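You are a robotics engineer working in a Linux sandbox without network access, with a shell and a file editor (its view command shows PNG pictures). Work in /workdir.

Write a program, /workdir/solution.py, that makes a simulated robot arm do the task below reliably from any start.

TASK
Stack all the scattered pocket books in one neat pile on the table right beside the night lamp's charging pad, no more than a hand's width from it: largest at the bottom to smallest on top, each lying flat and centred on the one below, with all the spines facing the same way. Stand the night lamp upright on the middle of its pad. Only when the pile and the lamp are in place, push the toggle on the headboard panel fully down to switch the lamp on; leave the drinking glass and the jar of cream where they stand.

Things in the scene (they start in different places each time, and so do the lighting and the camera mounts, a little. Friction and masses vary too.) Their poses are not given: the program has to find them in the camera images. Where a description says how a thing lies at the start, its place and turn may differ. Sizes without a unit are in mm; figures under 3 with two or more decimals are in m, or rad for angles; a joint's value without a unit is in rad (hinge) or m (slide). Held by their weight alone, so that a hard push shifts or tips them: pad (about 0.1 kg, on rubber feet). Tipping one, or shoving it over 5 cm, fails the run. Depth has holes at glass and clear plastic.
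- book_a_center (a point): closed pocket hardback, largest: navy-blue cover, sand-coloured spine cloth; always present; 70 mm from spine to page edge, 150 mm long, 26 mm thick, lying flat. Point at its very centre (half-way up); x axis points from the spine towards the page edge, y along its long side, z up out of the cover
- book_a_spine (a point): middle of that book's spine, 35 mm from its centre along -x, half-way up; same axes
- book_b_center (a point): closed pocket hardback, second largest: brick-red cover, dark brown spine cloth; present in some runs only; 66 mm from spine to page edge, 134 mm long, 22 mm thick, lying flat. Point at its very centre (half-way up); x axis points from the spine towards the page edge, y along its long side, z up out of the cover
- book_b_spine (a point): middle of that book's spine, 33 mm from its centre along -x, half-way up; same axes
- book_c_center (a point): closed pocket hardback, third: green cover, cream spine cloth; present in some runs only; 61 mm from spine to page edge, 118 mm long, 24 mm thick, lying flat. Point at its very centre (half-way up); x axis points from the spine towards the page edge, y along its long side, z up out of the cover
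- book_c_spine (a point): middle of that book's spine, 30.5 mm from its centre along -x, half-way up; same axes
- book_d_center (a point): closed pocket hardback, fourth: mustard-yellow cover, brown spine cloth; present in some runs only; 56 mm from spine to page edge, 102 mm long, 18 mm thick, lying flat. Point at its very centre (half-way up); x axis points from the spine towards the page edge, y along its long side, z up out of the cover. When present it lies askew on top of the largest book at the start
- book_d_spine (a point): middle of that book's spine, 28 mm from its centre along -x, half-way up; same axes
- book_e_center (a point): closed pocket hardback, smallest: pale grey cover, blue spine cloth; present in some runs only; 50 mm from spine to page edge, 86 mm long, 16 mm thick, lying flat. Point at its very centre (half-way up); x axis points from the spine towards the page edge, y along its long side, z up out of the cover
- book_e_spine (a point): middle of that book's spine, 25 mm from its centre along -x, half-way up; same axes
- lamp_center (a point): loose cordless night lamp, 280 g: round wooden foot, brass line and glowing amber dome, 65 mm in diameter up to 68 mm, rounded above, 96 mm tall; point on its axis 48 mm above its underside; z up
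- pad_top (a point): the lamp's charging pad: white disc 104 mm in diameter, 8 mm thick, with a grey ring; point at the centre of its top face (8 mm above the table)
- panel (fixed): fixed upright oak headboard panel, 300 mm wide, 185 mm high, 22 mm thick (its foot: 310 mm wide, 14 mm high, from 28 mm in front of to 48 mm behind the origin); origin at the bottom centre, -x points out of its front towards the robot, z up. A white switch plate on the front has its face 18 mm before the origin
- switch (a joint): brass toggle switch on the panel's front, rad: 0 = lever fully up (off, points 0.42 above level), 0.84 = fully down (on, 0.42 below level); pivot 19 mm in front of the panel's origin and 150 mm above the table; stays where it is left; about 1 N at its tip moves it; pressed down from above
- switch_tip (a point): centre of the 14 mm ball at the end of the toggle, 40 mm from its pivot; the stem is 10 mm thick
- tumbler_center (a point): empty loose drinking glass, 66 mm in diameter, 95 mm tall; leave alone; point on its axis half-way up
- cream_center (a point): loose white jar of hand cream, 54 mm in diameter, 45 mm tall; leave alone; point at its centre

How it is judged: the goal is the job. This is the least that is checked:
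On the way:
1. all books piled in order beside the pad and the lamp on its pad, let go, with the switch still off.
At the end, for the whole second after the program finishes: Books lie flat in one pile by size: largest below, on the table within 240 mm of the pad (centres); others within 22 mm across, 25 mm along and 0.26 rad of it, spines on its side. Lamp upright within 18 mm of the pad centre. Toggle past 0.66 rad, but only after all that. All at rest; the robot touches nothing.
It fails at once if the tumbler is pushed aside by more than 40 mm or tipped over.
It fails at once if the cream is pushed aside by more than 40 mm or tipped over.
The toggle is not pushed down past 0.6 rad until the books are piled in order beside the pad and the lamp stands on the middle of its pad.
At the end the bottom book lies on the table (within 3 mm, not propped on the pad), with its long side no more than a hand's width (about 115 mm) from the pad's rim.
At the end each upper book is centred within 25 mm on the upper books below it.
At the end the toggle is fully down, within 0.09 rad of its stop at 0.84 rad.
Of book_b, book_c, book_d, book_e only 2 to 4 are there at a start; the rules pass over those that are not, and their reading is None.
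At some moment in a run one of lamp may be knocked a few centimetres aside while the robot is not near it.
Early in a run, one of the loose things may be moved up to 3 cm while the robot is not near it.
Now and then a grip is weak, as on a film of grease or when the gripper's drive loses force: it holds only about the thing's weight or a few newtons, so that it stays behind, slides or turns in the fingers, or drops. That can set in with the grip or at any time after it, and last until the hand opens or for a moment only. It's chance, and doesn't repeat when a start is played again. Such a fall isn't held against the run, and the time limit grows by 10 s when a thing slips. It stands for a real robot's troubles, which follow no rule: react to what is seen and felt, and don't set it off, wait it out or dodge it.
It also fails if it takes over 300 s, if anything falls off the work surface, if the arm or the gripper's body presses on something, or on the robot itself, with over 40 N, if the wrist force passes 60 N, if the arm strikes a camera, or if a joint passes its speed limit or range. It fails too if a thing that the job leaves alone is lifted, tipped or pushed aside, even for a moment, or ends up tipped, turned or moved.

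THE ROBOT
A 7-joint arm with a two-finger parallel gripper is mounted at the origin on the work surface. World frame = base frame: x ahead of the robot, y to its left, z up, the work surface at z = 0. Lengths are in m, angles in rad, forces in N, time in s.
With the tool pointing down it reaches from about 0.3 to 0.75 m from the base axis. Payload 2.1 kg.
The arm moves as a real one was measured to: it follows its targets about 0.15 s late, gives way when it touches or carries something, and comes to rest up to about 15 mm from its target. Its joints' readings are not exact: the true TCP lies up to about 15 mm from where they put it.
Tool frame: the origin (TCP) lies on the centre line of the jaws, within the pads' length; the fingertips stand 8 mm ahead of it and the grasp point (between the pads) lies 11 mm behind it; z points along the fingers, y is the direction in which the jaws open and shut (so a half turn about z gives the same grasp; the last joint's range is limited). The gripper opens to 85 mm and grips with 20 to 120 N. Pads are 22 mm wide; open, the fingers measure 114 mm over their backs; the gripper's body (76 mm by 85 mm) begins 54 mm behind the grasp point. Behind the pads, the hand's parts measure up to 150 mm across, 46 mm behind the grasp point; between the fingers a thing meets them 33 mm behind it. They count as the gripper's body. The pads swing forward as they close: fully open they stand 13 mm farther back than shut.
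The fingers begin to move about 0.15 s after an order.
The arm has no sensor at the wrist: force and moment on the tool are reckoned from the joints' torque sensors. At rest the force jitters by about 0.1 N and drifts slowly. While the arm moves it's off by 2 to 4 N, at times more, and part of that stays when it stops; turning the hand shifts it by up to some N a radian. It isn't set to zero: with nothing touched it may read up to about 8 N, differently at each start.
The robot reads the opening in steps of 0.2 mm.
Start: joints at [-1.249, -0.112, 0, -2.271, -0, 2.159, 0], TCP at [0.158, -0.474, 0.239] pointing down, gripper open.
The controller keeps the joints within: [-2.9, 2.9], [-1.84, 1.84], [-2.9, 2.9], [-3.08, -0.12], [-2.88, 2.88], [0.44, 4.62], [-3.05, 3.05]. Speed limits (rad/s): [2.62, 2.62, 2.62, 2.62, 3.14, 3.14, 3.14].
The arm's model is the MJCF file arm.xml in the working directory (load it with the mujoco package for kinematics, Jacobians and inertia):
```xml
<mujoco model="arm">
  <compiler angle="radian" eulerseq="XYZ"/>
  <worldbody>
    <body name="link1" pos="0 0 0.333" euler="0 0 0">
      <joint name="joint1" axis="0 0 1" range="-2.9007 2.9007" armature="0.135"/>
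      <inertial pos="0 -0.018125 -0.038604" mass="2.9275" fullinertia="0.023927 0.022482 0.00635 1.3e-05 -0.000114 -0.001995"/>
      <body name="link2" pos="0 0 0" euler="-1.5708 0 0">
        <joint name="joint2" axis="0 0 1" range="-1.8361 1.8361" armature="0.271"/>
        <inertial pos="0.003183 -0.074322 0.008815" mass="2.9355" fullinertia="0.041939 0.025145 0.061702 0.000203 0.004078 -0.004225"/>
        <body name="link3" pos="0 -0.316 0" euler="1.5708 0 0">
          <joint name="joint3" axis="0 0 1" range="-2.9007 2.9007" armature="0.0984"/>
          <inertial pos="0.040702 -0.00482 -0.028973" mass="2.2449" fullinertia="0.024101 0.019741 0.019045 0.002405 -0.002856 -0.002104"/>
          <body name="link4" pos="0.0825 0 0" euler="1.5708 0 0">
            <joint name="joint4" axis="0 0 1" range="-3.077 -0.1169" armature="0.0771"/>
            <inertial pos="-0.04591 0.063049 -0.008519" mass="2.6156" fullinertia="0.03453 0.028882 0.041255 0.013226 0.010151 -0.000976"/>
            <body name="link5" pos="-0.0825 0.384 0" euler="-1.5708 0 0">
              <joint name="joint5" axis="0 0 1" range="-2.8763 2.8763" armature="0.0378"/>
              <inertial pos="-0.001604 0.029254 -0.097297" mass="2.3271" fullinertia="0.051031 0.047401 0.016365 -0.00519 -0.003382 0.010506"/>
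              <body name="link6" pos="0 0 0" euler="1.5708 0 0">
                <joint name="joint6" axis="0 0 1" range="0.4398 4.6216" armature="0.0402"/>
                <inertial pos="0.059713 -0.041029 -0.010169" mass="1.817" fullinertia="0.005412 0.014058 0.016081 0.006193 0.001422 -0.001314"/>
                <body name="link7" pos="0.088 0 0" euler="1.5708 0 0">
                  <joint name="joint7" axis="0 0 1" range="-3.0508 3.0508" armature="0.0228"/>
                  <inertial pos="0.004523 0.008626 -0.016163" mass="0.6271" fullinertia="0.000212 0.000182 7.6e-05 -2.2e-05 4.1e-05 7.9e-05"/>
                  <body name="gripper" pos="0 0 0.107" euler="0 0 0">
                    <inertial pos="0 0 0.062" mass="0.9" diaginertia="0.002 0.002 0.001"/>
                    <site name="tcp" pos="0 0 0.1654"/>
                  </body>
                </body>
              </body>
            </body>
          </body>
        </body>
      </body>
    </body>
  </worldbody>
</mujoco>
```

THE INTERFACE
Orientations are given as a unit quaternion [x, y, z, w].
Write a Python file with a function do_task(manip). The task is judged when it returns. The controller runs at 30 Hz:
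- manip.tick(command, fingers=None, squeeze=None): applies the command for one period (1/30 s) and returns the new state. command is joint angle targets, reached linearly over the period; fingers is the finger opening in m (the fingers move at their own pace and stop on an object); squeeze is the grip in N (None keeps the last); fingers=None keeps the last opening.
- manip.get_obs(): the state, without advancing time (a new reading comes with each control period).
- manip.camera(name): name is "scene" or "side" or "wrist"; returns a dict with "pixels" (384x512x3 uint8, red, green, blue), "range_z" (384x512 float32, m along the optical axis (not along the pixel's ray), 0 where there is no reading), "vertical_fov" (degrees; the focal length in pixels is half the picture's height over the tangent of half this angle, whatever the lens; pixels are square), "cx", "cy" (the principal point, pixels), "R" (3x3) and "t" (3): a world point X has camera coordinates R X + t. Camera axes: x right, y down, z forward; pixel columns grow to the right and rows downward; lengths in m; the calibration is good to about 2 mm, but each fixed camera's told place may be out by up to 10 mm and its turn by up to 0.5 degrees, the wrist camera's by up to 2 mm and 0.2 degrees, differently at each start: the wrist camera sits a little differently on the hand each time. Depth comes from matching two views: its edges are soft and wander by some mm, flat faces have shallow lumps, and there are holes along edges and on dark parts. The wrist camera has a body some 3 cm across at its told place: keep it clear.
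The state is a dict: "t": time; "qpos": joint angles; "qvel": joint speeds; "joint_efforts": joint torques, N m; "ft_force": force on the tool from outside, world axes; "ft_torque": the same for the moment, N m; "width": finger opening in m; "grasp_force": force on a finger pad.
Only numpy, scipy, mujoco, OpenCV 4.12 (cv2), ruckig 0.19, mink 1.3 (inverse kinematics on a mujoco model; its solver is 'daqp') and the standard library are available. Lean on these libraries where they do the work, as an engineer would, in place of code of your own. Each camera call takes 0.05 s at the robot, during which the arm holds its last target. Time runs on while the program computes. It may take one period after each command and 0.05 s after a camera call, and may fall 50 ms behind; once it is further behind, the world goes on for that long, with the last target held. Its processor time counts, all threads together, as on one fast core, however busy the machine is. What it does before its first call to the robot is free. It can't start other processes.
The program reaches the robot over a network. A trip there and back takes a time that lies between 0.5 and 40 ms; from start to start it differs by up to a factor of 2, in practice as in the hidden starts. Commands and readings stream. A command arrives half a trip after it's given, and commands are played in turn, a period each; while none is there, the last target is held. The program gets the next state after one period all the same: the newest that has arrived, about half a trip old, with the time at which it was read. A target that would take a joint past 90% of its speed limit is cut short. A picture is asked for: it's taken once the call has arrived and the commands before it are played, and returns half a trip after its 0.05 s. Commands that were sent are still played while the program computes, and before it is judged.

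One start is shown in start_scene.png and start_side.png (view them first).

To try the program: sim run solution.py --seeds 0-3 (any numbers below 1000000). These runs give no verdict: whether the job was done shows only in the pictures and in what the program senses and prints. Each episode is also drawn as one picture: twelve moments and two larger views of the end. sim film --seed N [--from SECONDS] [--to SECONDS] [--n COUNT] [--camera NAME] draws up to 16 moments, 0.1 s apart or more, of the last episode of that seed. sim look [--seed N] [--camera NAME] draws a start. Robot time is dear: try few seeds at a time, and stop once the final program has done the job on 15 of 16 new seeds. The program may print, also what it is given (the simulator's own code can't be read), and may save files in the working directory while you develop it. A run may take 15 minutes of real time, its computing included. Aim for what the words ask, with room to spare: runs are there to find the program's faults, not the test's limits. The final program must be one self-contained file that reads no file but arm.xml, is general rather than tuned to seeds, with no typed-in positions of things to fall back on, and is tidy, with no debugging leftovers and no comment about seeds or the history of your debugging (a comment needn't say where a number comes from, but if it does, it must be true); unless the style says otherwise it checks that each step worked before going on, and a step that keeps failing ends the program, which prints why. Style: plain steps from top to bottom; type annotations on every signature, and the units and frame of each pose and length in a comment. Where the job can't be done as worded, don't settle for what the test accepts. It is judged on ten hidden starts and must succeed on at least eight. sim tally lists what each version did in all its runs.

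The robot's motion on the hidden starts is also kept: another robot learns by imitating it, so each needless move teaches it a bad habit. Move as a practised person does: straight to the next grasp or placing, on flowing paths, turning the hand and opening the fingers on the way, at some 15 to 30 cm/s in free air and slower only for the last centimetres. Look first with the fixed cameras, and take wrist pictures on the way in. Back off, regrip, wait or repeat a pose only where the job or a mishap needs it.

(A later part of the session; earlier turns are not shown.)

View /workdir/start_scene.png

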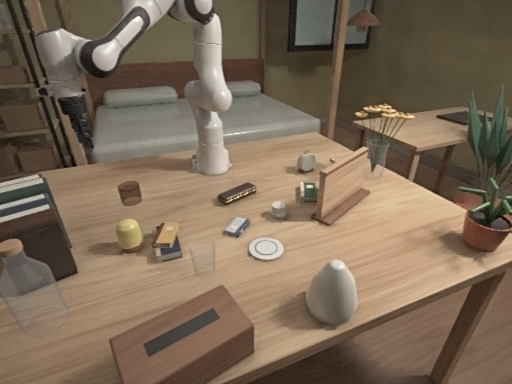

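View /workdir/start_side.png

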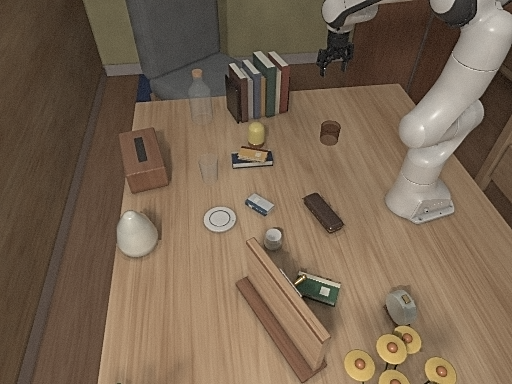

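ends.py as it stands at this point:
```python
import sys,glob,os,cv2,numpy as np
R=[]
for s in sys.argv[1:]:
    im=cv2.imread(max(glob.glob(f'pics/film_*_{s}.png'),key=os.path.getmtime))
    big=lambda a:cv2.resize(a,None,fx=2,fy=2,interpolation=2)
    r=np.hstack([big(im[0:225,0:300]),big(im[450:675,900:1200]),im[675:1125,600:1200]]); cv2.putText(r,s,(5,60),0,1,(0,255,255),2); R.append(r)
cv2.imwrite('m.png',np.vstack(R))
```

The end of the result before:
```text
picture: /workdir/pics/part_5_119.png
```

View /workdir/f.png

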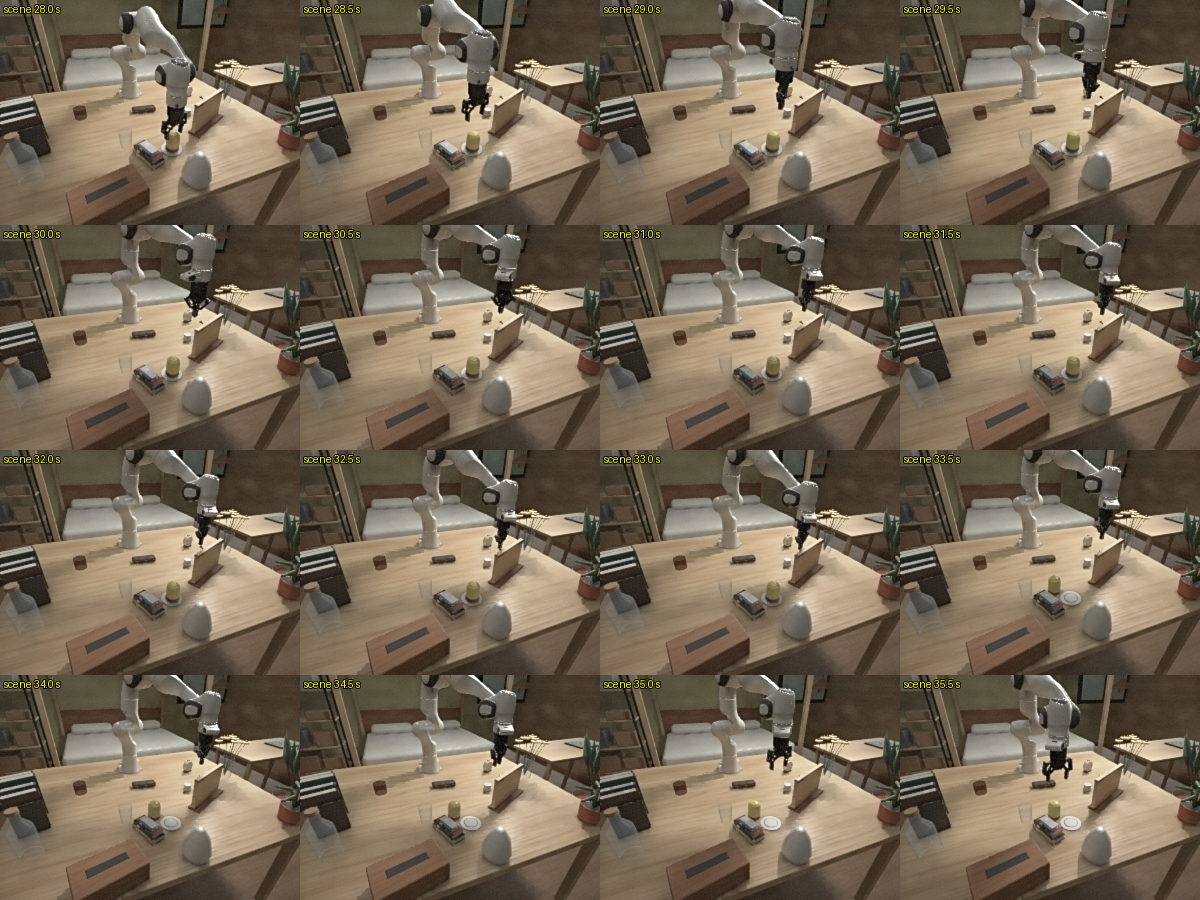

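```bash
cd /workdir; sim run solution.py --seeds 124-127 | tee -a final2.log; sim tally | tail -1; python ends.py 124 125 126 127
```

View /workdir/m.png

```text
seed 124: ran (36.98 s, 0.16 s of it while the program computed)
  peaks (forces smoothed over 0.04 s; joint_speed as a share of its limit): {'wrist_N': 13.1, 'joint_speed': 0.54}
  printed:
    green book: it slipped out of the fingers
    done: the books are piled, the lamp is on its pad and the toggle is down
seed 125: ran (44.26 s, 0.23 s of it while the program computed)
  peaks (forces smoothed over 0.04 s; joint_speed as a share of its limit): {'wrist_N': 14.44, 'joint_speed': 0.58}
  printed:
    done: the books are piled, the lamp is on its pad and the toggle is down
seed 126: ran (38.99 s, 0.15 s of it while the program computed)
  peaks (forces smoothed over 0.04 s; joint_speed as a share of its limit): {'wrist_N': 12.66, 'joint_speed': 0.61}
  printed:
    done: the books are piled, the lamp is on its pad and the toggle is down
seed 127: ran (33.63 s, 0.28 s of it while the program computed)
  peaks (forces smoothed over 0.04 s; joint_speed as a share of its limit): {'wrist_N': 13.14, 'joint_speed': 0.59}
  printed:
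    done: the books are piled, the lamp is on its pad and the toggle is down
seed 124 drawn, picture: /workdir/pics/film_120_124.png
seed 125 drawn, picture: /workdir/pics/film_120_125.png
seed 126 drawn, picture: /workdir/pics/film_120_126.png
seed 127 drawn, picture: /workdir/pics/film_120_127.png
4 run
version 15, solution.py as it stands: 9 runs, on seeds 119-127; peak wrist force 15 N, highest fall 1 mm, largest shift of a thing to be left alone 0 mm
```

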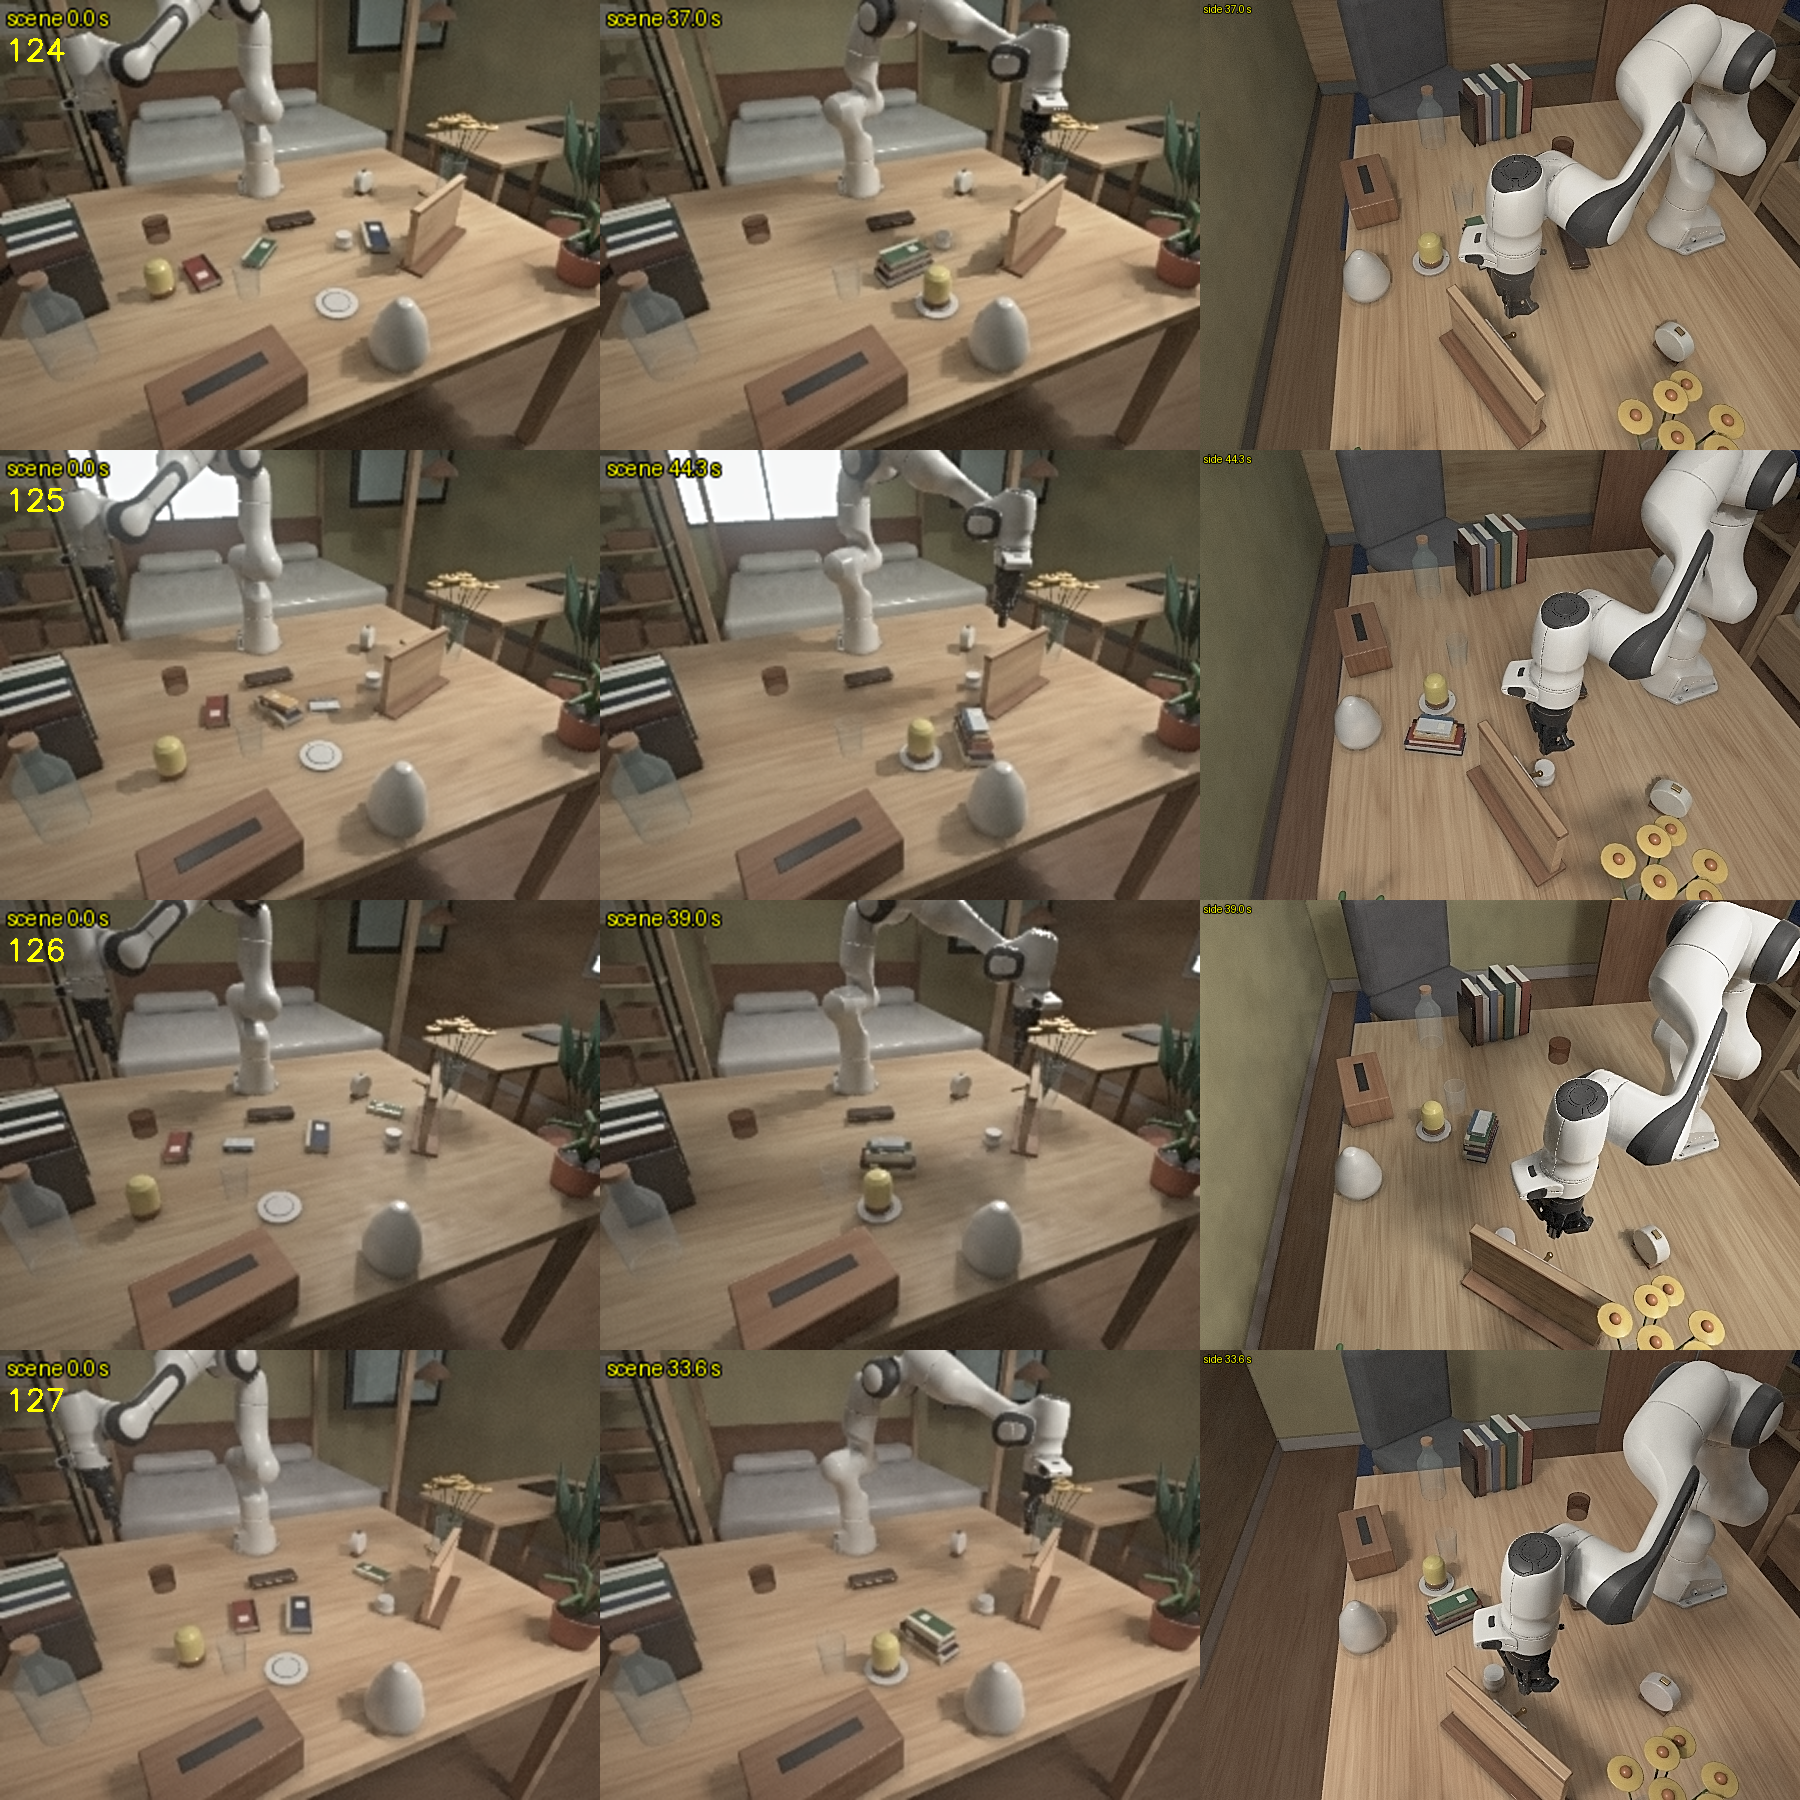

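```bash
cd /workdir; sim run solution.py --seeds 128-131 | tee -a final2.log; sim tally | tail -1; python ends.py 128 129 130 131
```

View /workdir/m.png

```text
seed 128: ran (46.34 s, 0.6 s of it while the program computed)
  peaks (forces smoothed over 0.04 s; joint_speed as a share of its limit): {'wrist_N': 14.65, 'joint_speed': 0.48}
  printed:
    done: the books are piled, the lamp is on its pad and the toggle is down
seed 129: ran (53.12 s, 0.33 s of it while the program computed)
  peaks (forces smoothed over 0.04 s; joint_speed as a share of its limit): {'wrist_N': 17.14, 'joint_speed': 0.6}
  printed:
    done: the books are piled, the lamp is on its pad and the toggle is down
seed 130: ran (41.87 s, 0.23 s of it while the program computed)
  peaks (forces smoothed over 0.04 s; joint_speed as a share of its limit): {'wrist_N': 17.23, 'joint_speed': 0.4}
  printed:
    done: the books are piled, the lamp is on its pad and the toggle is down
seed 131: ran (41.35 s, 0.24 s of it while the program computed)
  peaks (forces smoothed over 0.04 s; joint_speed as a share of its limit): {'wrist_N': 13.16, 'joint_speed': 0.61}
  printed:
    done: the books are piled, the lamp is on its pad and the toggle is down
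seed 128 drawn, picture: /workdir/pics/film_124_128.png
seed 129 drawn, picture: /workdir/pics/film_124_129.png
seed 130 drawn, picture: /workdir/pics/film_124_130.png
seed 131 drawn, picture: /workdir/pics/film_124_131.png
4 run
version 15, solution.py as it stands: 13 runs, on seeds 119-131; peak wrist force 17 N, highest fall 1 mm, largest shift of a thing to be left alone 0 mm
```

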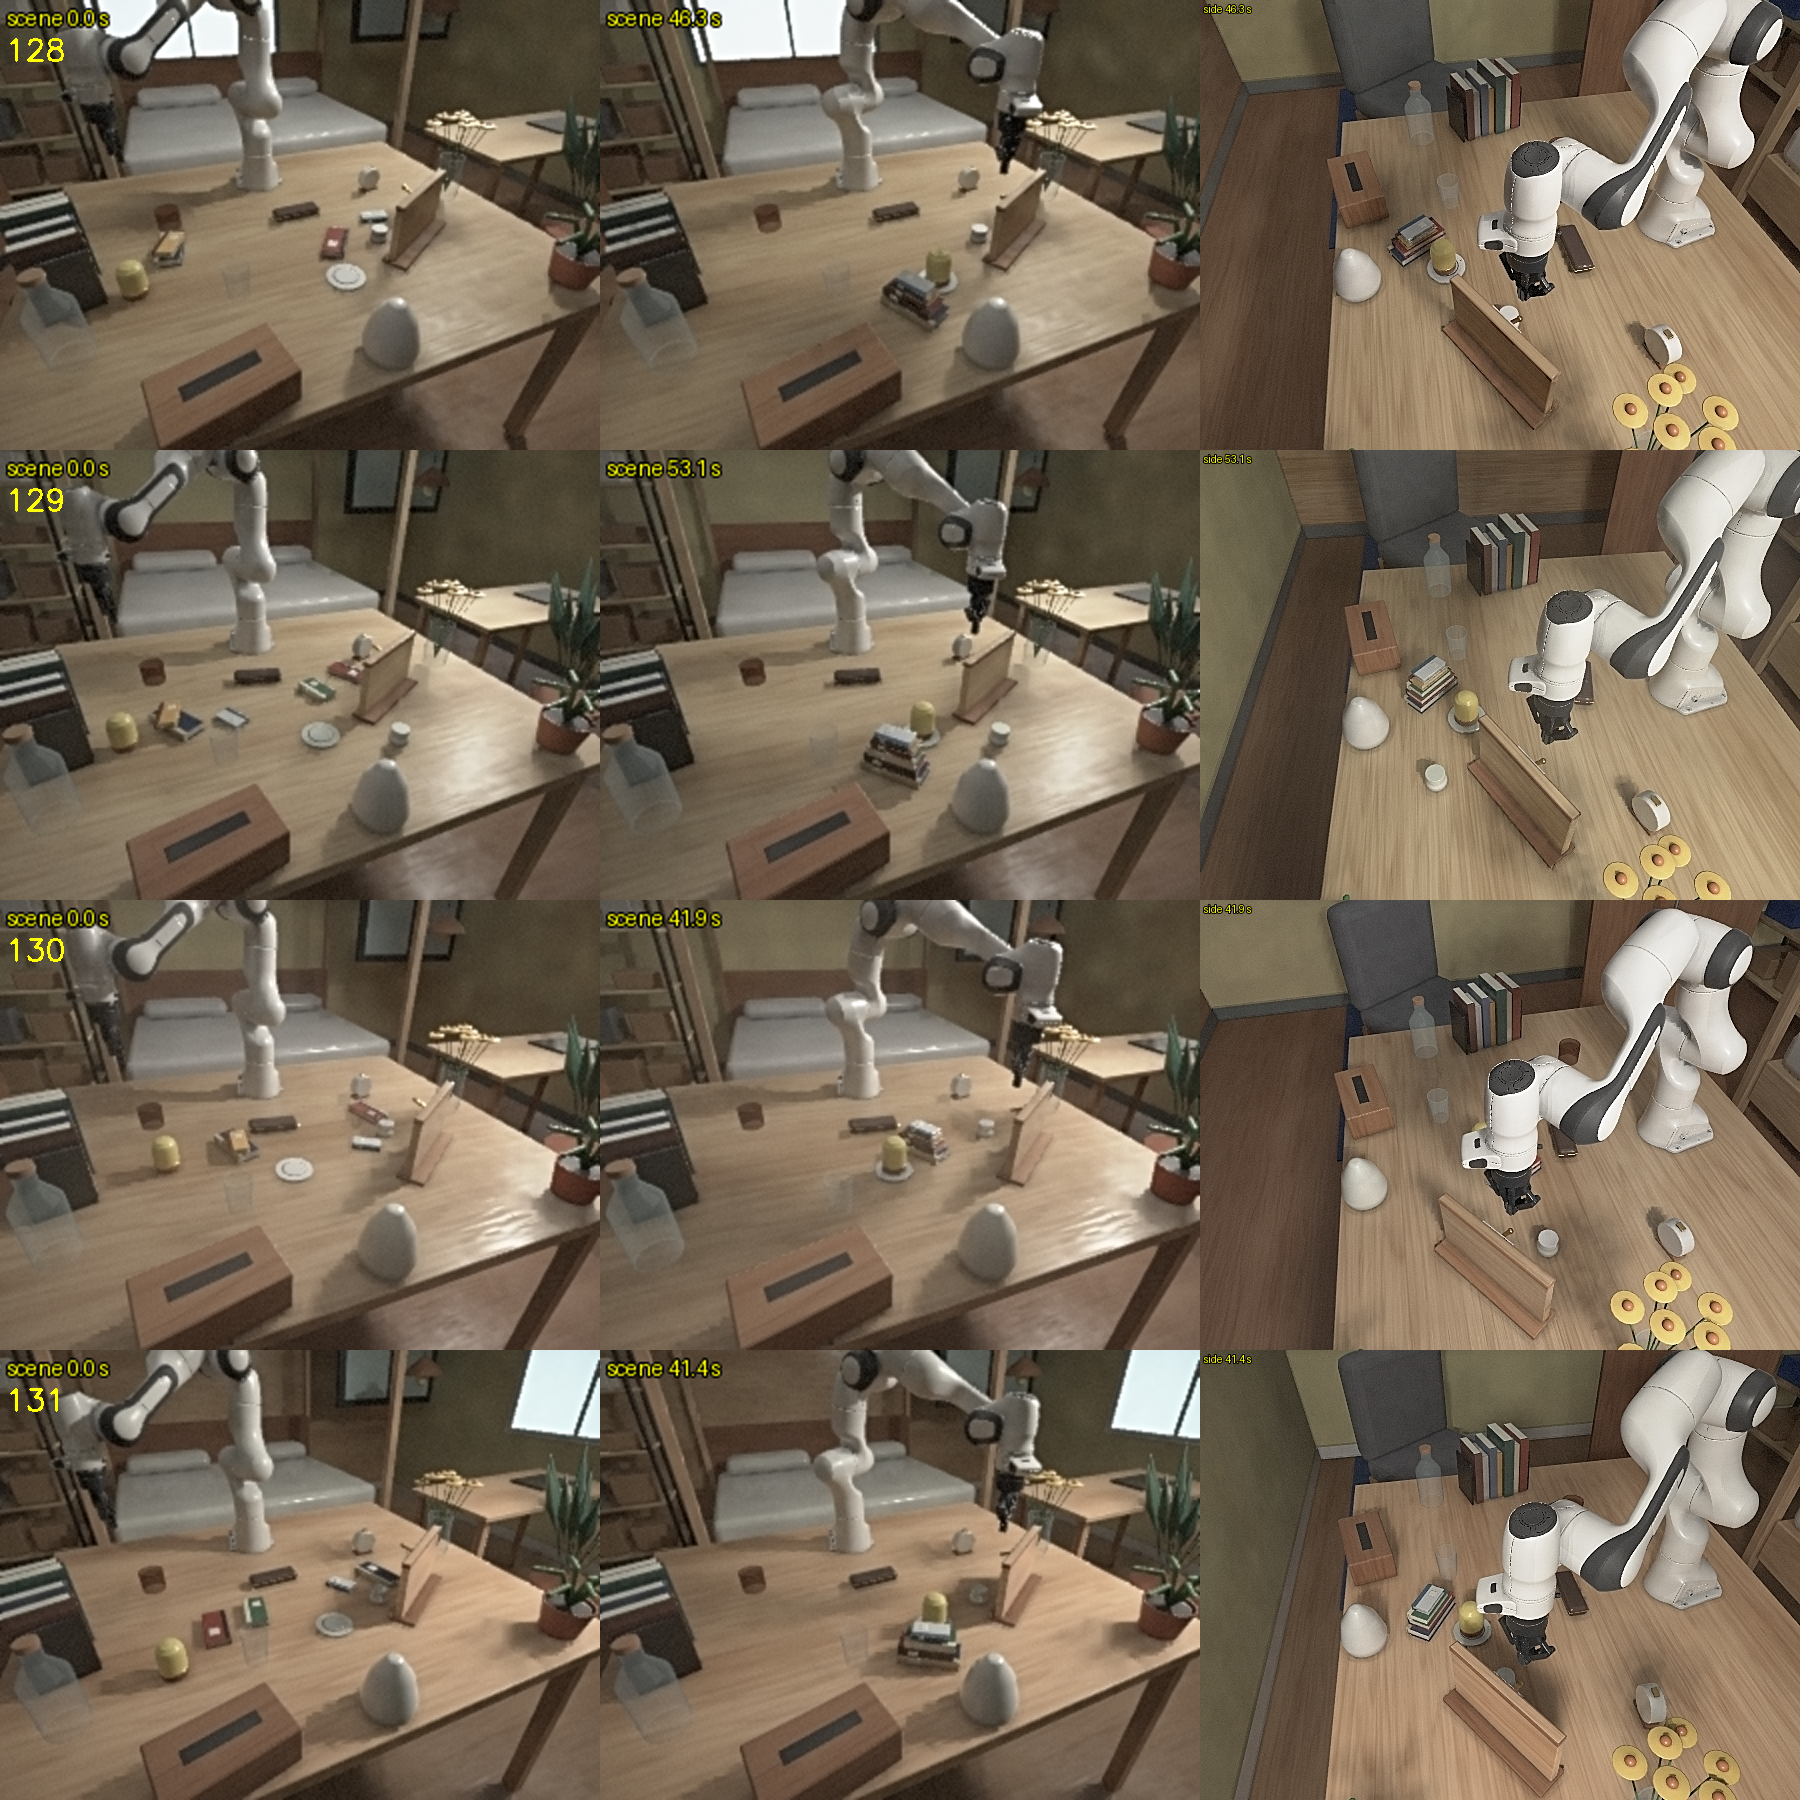

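```bash
cd /workdir; sim film --seed 128 --from 46.2 --to 46.3 --n 1 --camera side; python - <<'E'
import cv2,glob,os,numpy as np
f=max(glob.glob('pics/part_*_128.png'),key=os.path.getmtime); print(cv2.imread(f).shape)
R=[]
for s,(x,y) in ((128,(245,262)),(129,(267,262)),(131,(271,272))):
    im=cv2.imread(max(glob.glob(f'pics/film_*_{s}.png'),key=os.path.getmtime))[675:,600:]
    R.append(cv2.resize(im[y-45:y+45,x-45:x+45],None,fx=6,fy=6,interpolation=2))
cv2.imwrite('f.png',np.hstack(R))
E
sim run solution.py --seeds 132-135 | tee -a final2.log; sim tally | tail -1; python ends.py 132 133 134 135
```

View /workdir/f.png

View /workdir/m.png

```text
picture: /workdir/pics/part_6_128.png
(450, 1200, 3)
seed 132: ran (43.96 s, 0.31 s of it while the program computed)
  peaks (forces smoothed over 0.04 s; joint_speed as a share of its limit): {'wrist_N': 13.06, 'joint_speed': 0.47}
  printed:
    done: the books are piled, the lamp is on its pad and the toggle is down
seed 133: ran (53.93 s, 0.29 s of it while the program computed)
  peaks (forces smoothed over 0.04 s; joint_speed as a share of its limit): {'wrist_N': 12.03, 'joint_speed': 0.59}
  printed:
    done: the books are piled, the lamp is on its pad and the toggle is down
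seed 134: ran (52.04 s, 0.29 s of it while the program computed)
  peaks (forces smoothed over 0.04 s; joint_speed as a share of its limit): {'wrist_N': 14.71, 'joint_speed': 0.6}
  printed:
    done: the books are piled, the lamp is on its pad and the toggle is down
seed 135: ran (45.68 s, 0.22 s of it while the program computed)
  peaks (forces smoothed over 0.04 s; joint_speed as a share of its limit): {'wrist_N': 13.24, 'joint_speed': 0.47}
  printed:
    red book: it slipped out of the fingers
    done: the books are piled, the lamp is on its pad and the toggle is down
seed 132 drawn, picture: /workdir/pics/film_128_132.png
seed 133 drawn, picture: /workdir/pics/film_128_133.png
seed 134 drawn, picture: /workdir/pics/film_128_134.png
seed 135 drawn, picture: /workdir/pics/film_128_135.png
4 run
version 15, solution.py as it stands: 17 runs, on seeds 119-135; peak wrist force 17 N, highest fall 1 mm, largest shift of a thing to be left alone 0 mm
```

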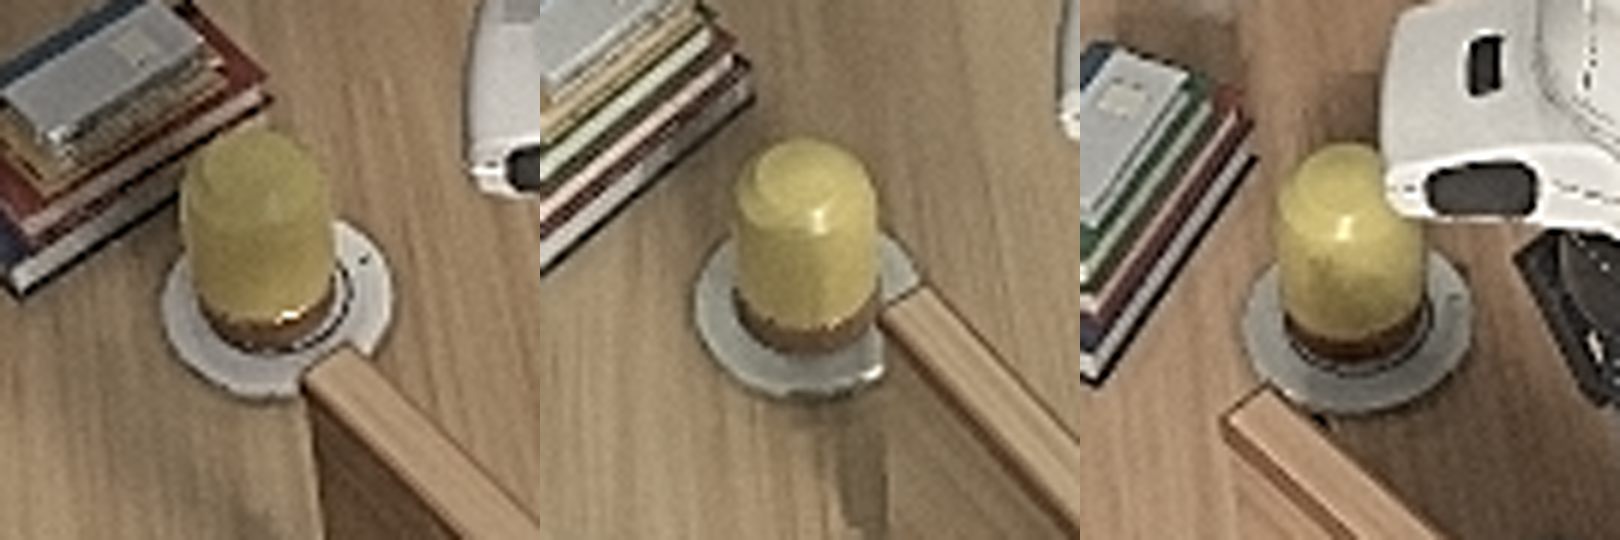

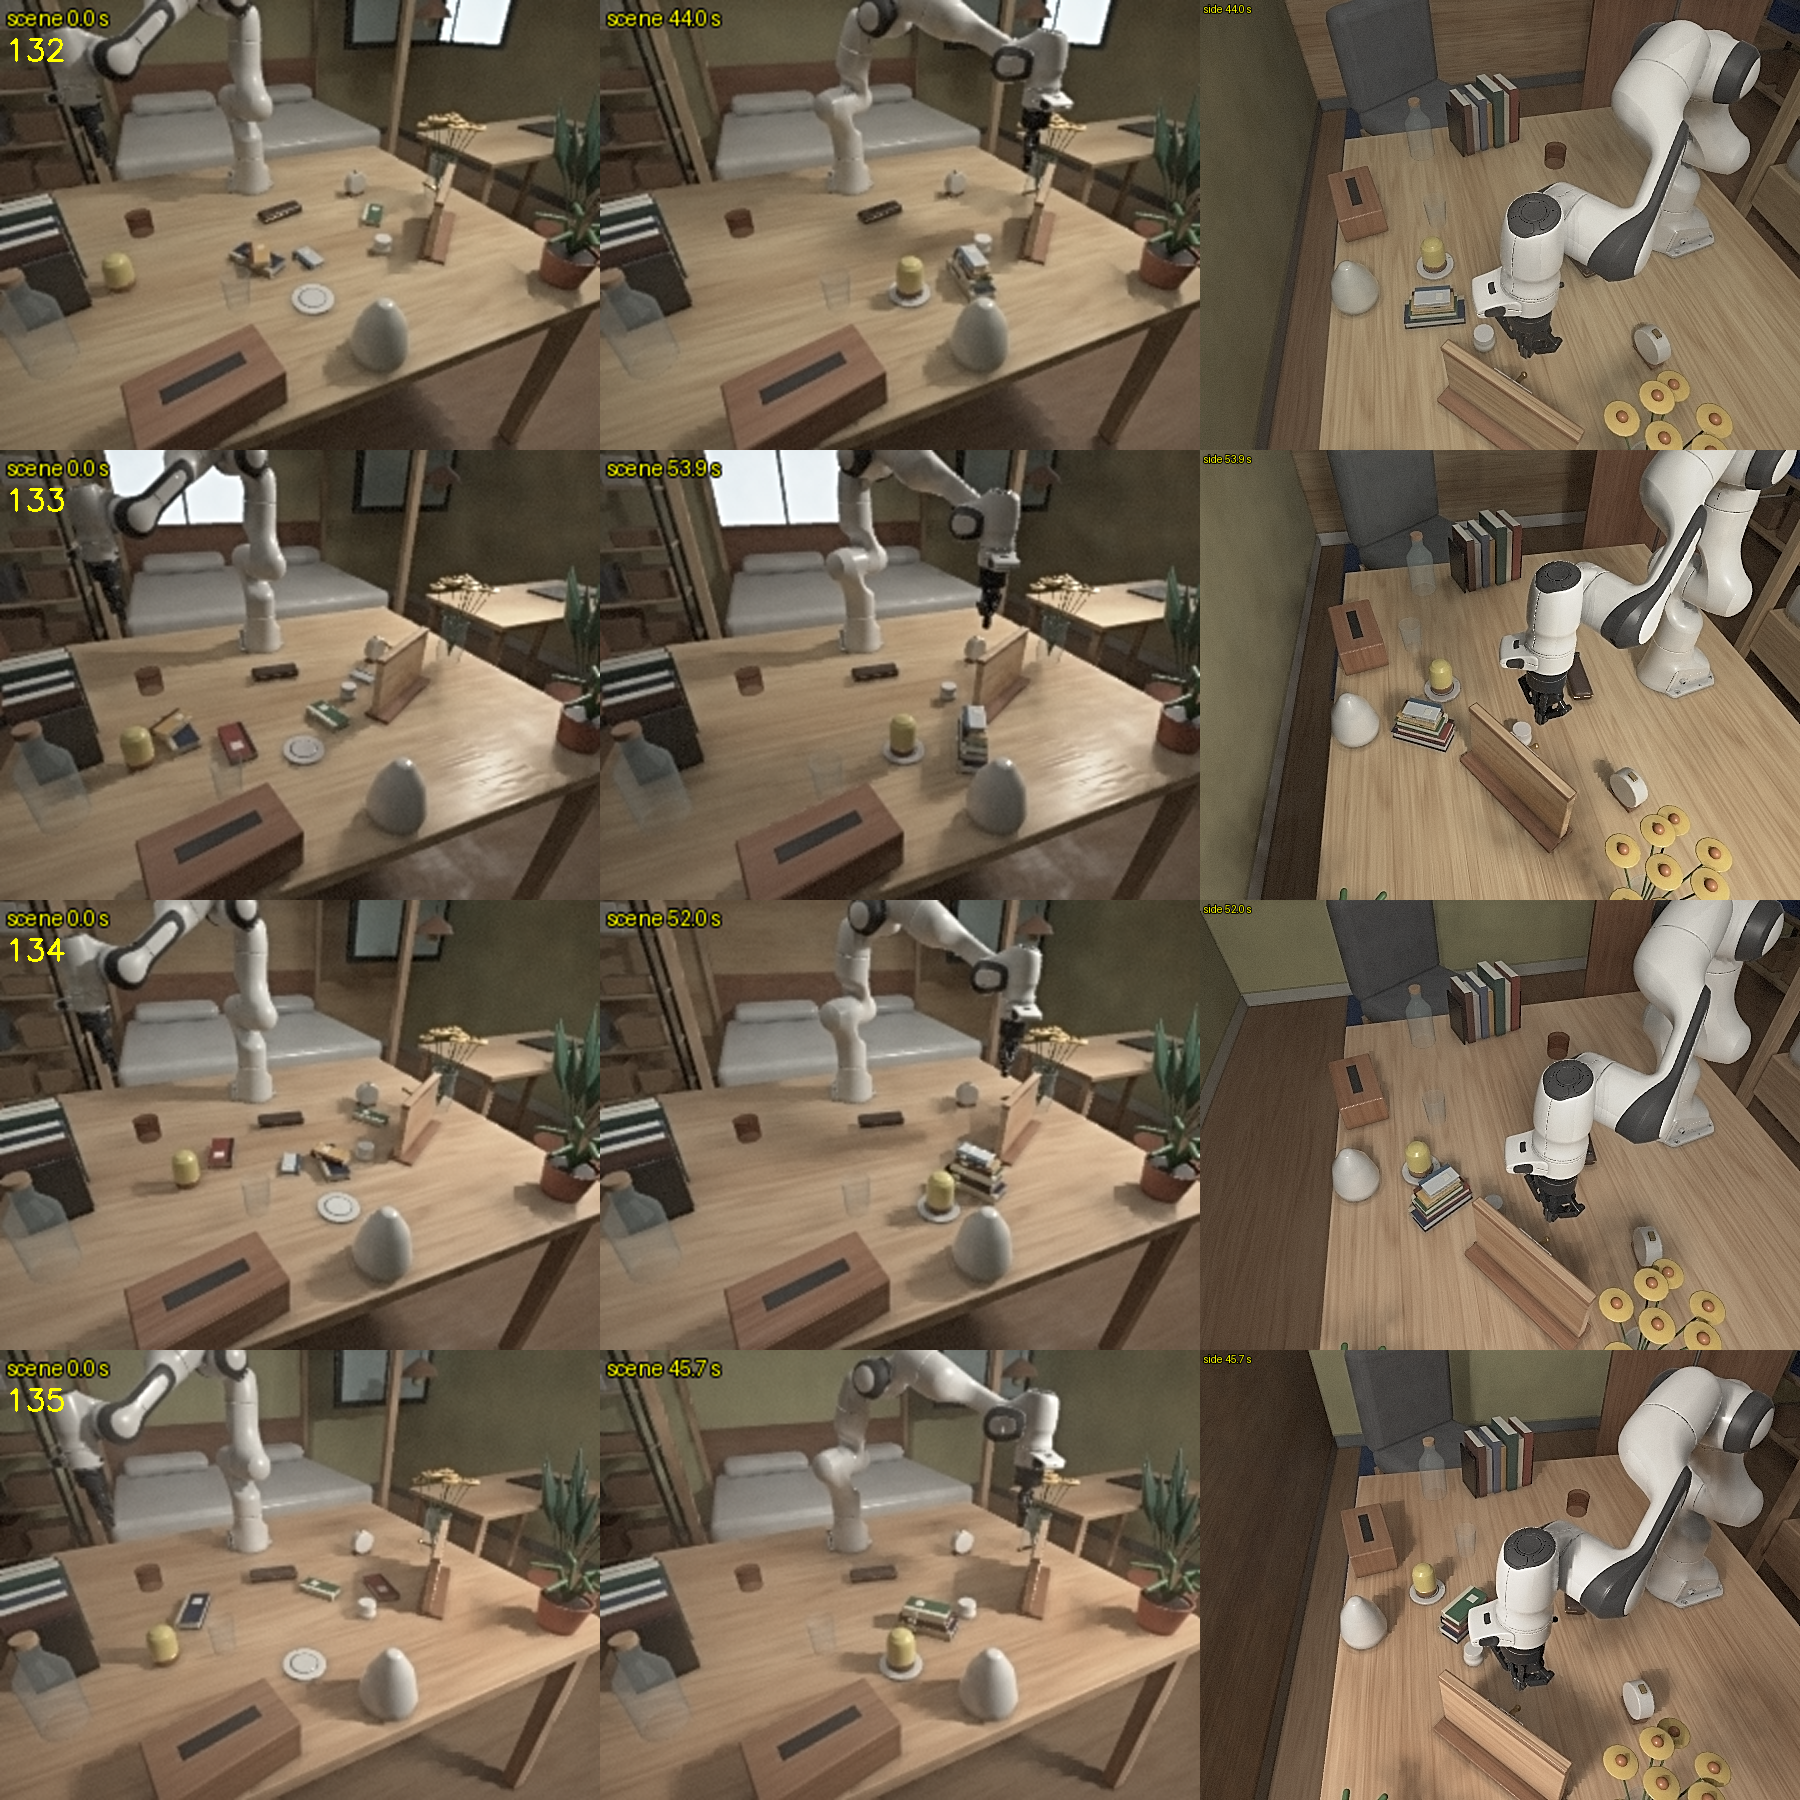

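```bash
cd /workdir; md5sum solution.py; wc -l solution.py; grep -n -i -E "seed|debug|pickle|open\(|print\(" solution.py; sim tally | tail -2
```

View /workdir/pics/film_128_135.png

```text
6af4c71f2f1b7e4cb35b4606a1e0b788  solution.py
1443 solution.py
1288:        print(f"{shape.name}: the survey's weak match was something else")
1310:        print(f"{shape.name}: {mishap}")
1439:                    print("done: the books are piled, the lamp is on its pad and the toggle is down")
1443:        print(f"giving up: {failure}")
version 14, solution.py: 16 runs, on seeds 104-119; peak wrist force 18 N, highest fall 2 mm, largest shift of a thing to be left alone 0 mm
version 15, solution.py as it stands: 17 runs, on seeds 119-135; peak wrist force 17 N, highest fall 1 mm, largest shift of a thing to be left alone 0 mm
```

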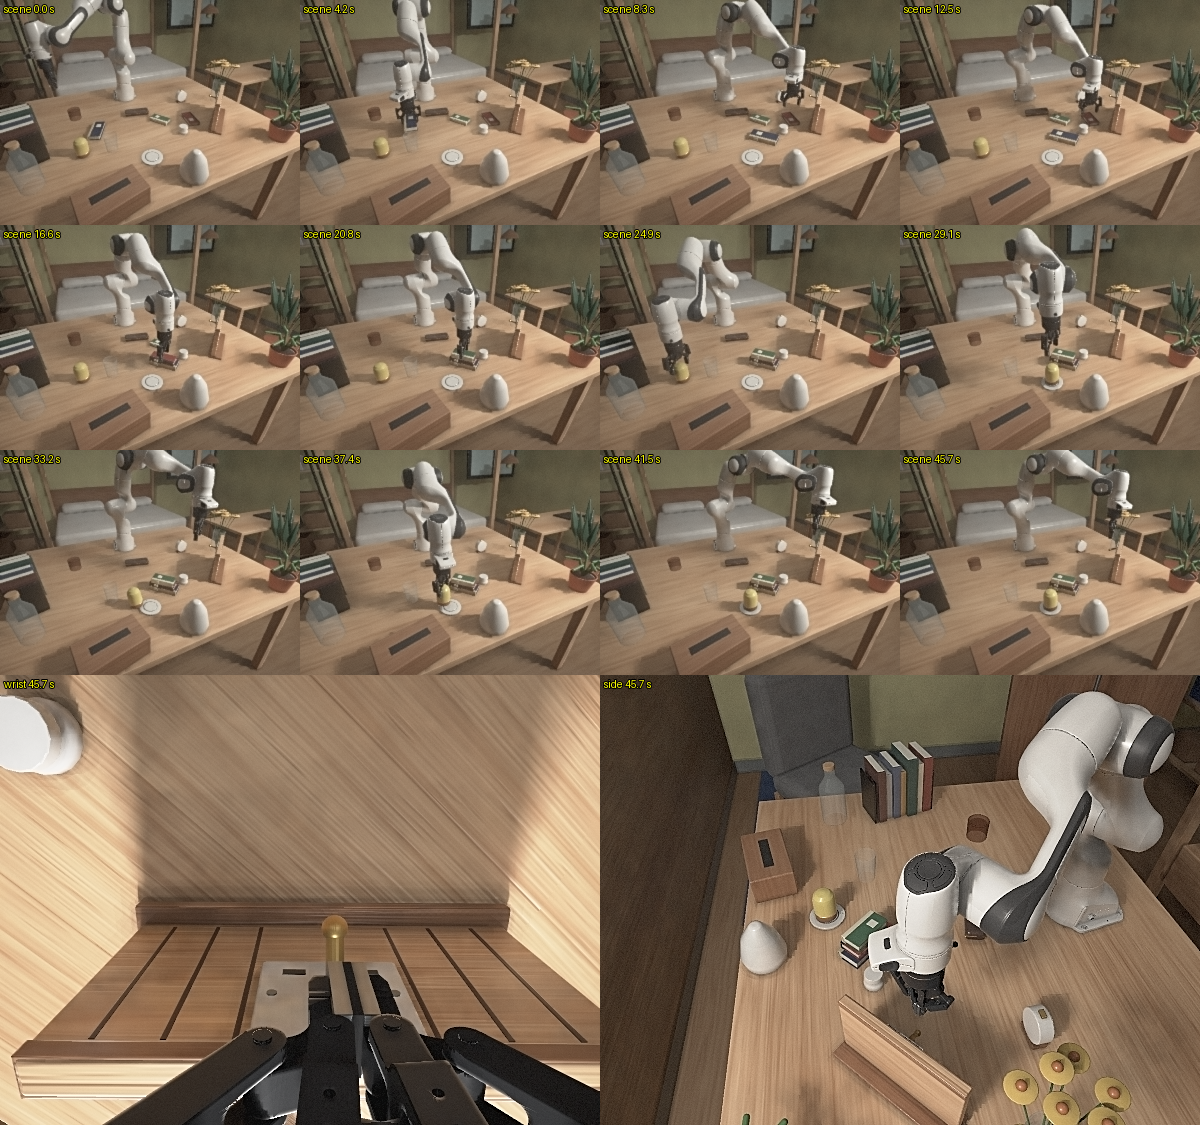

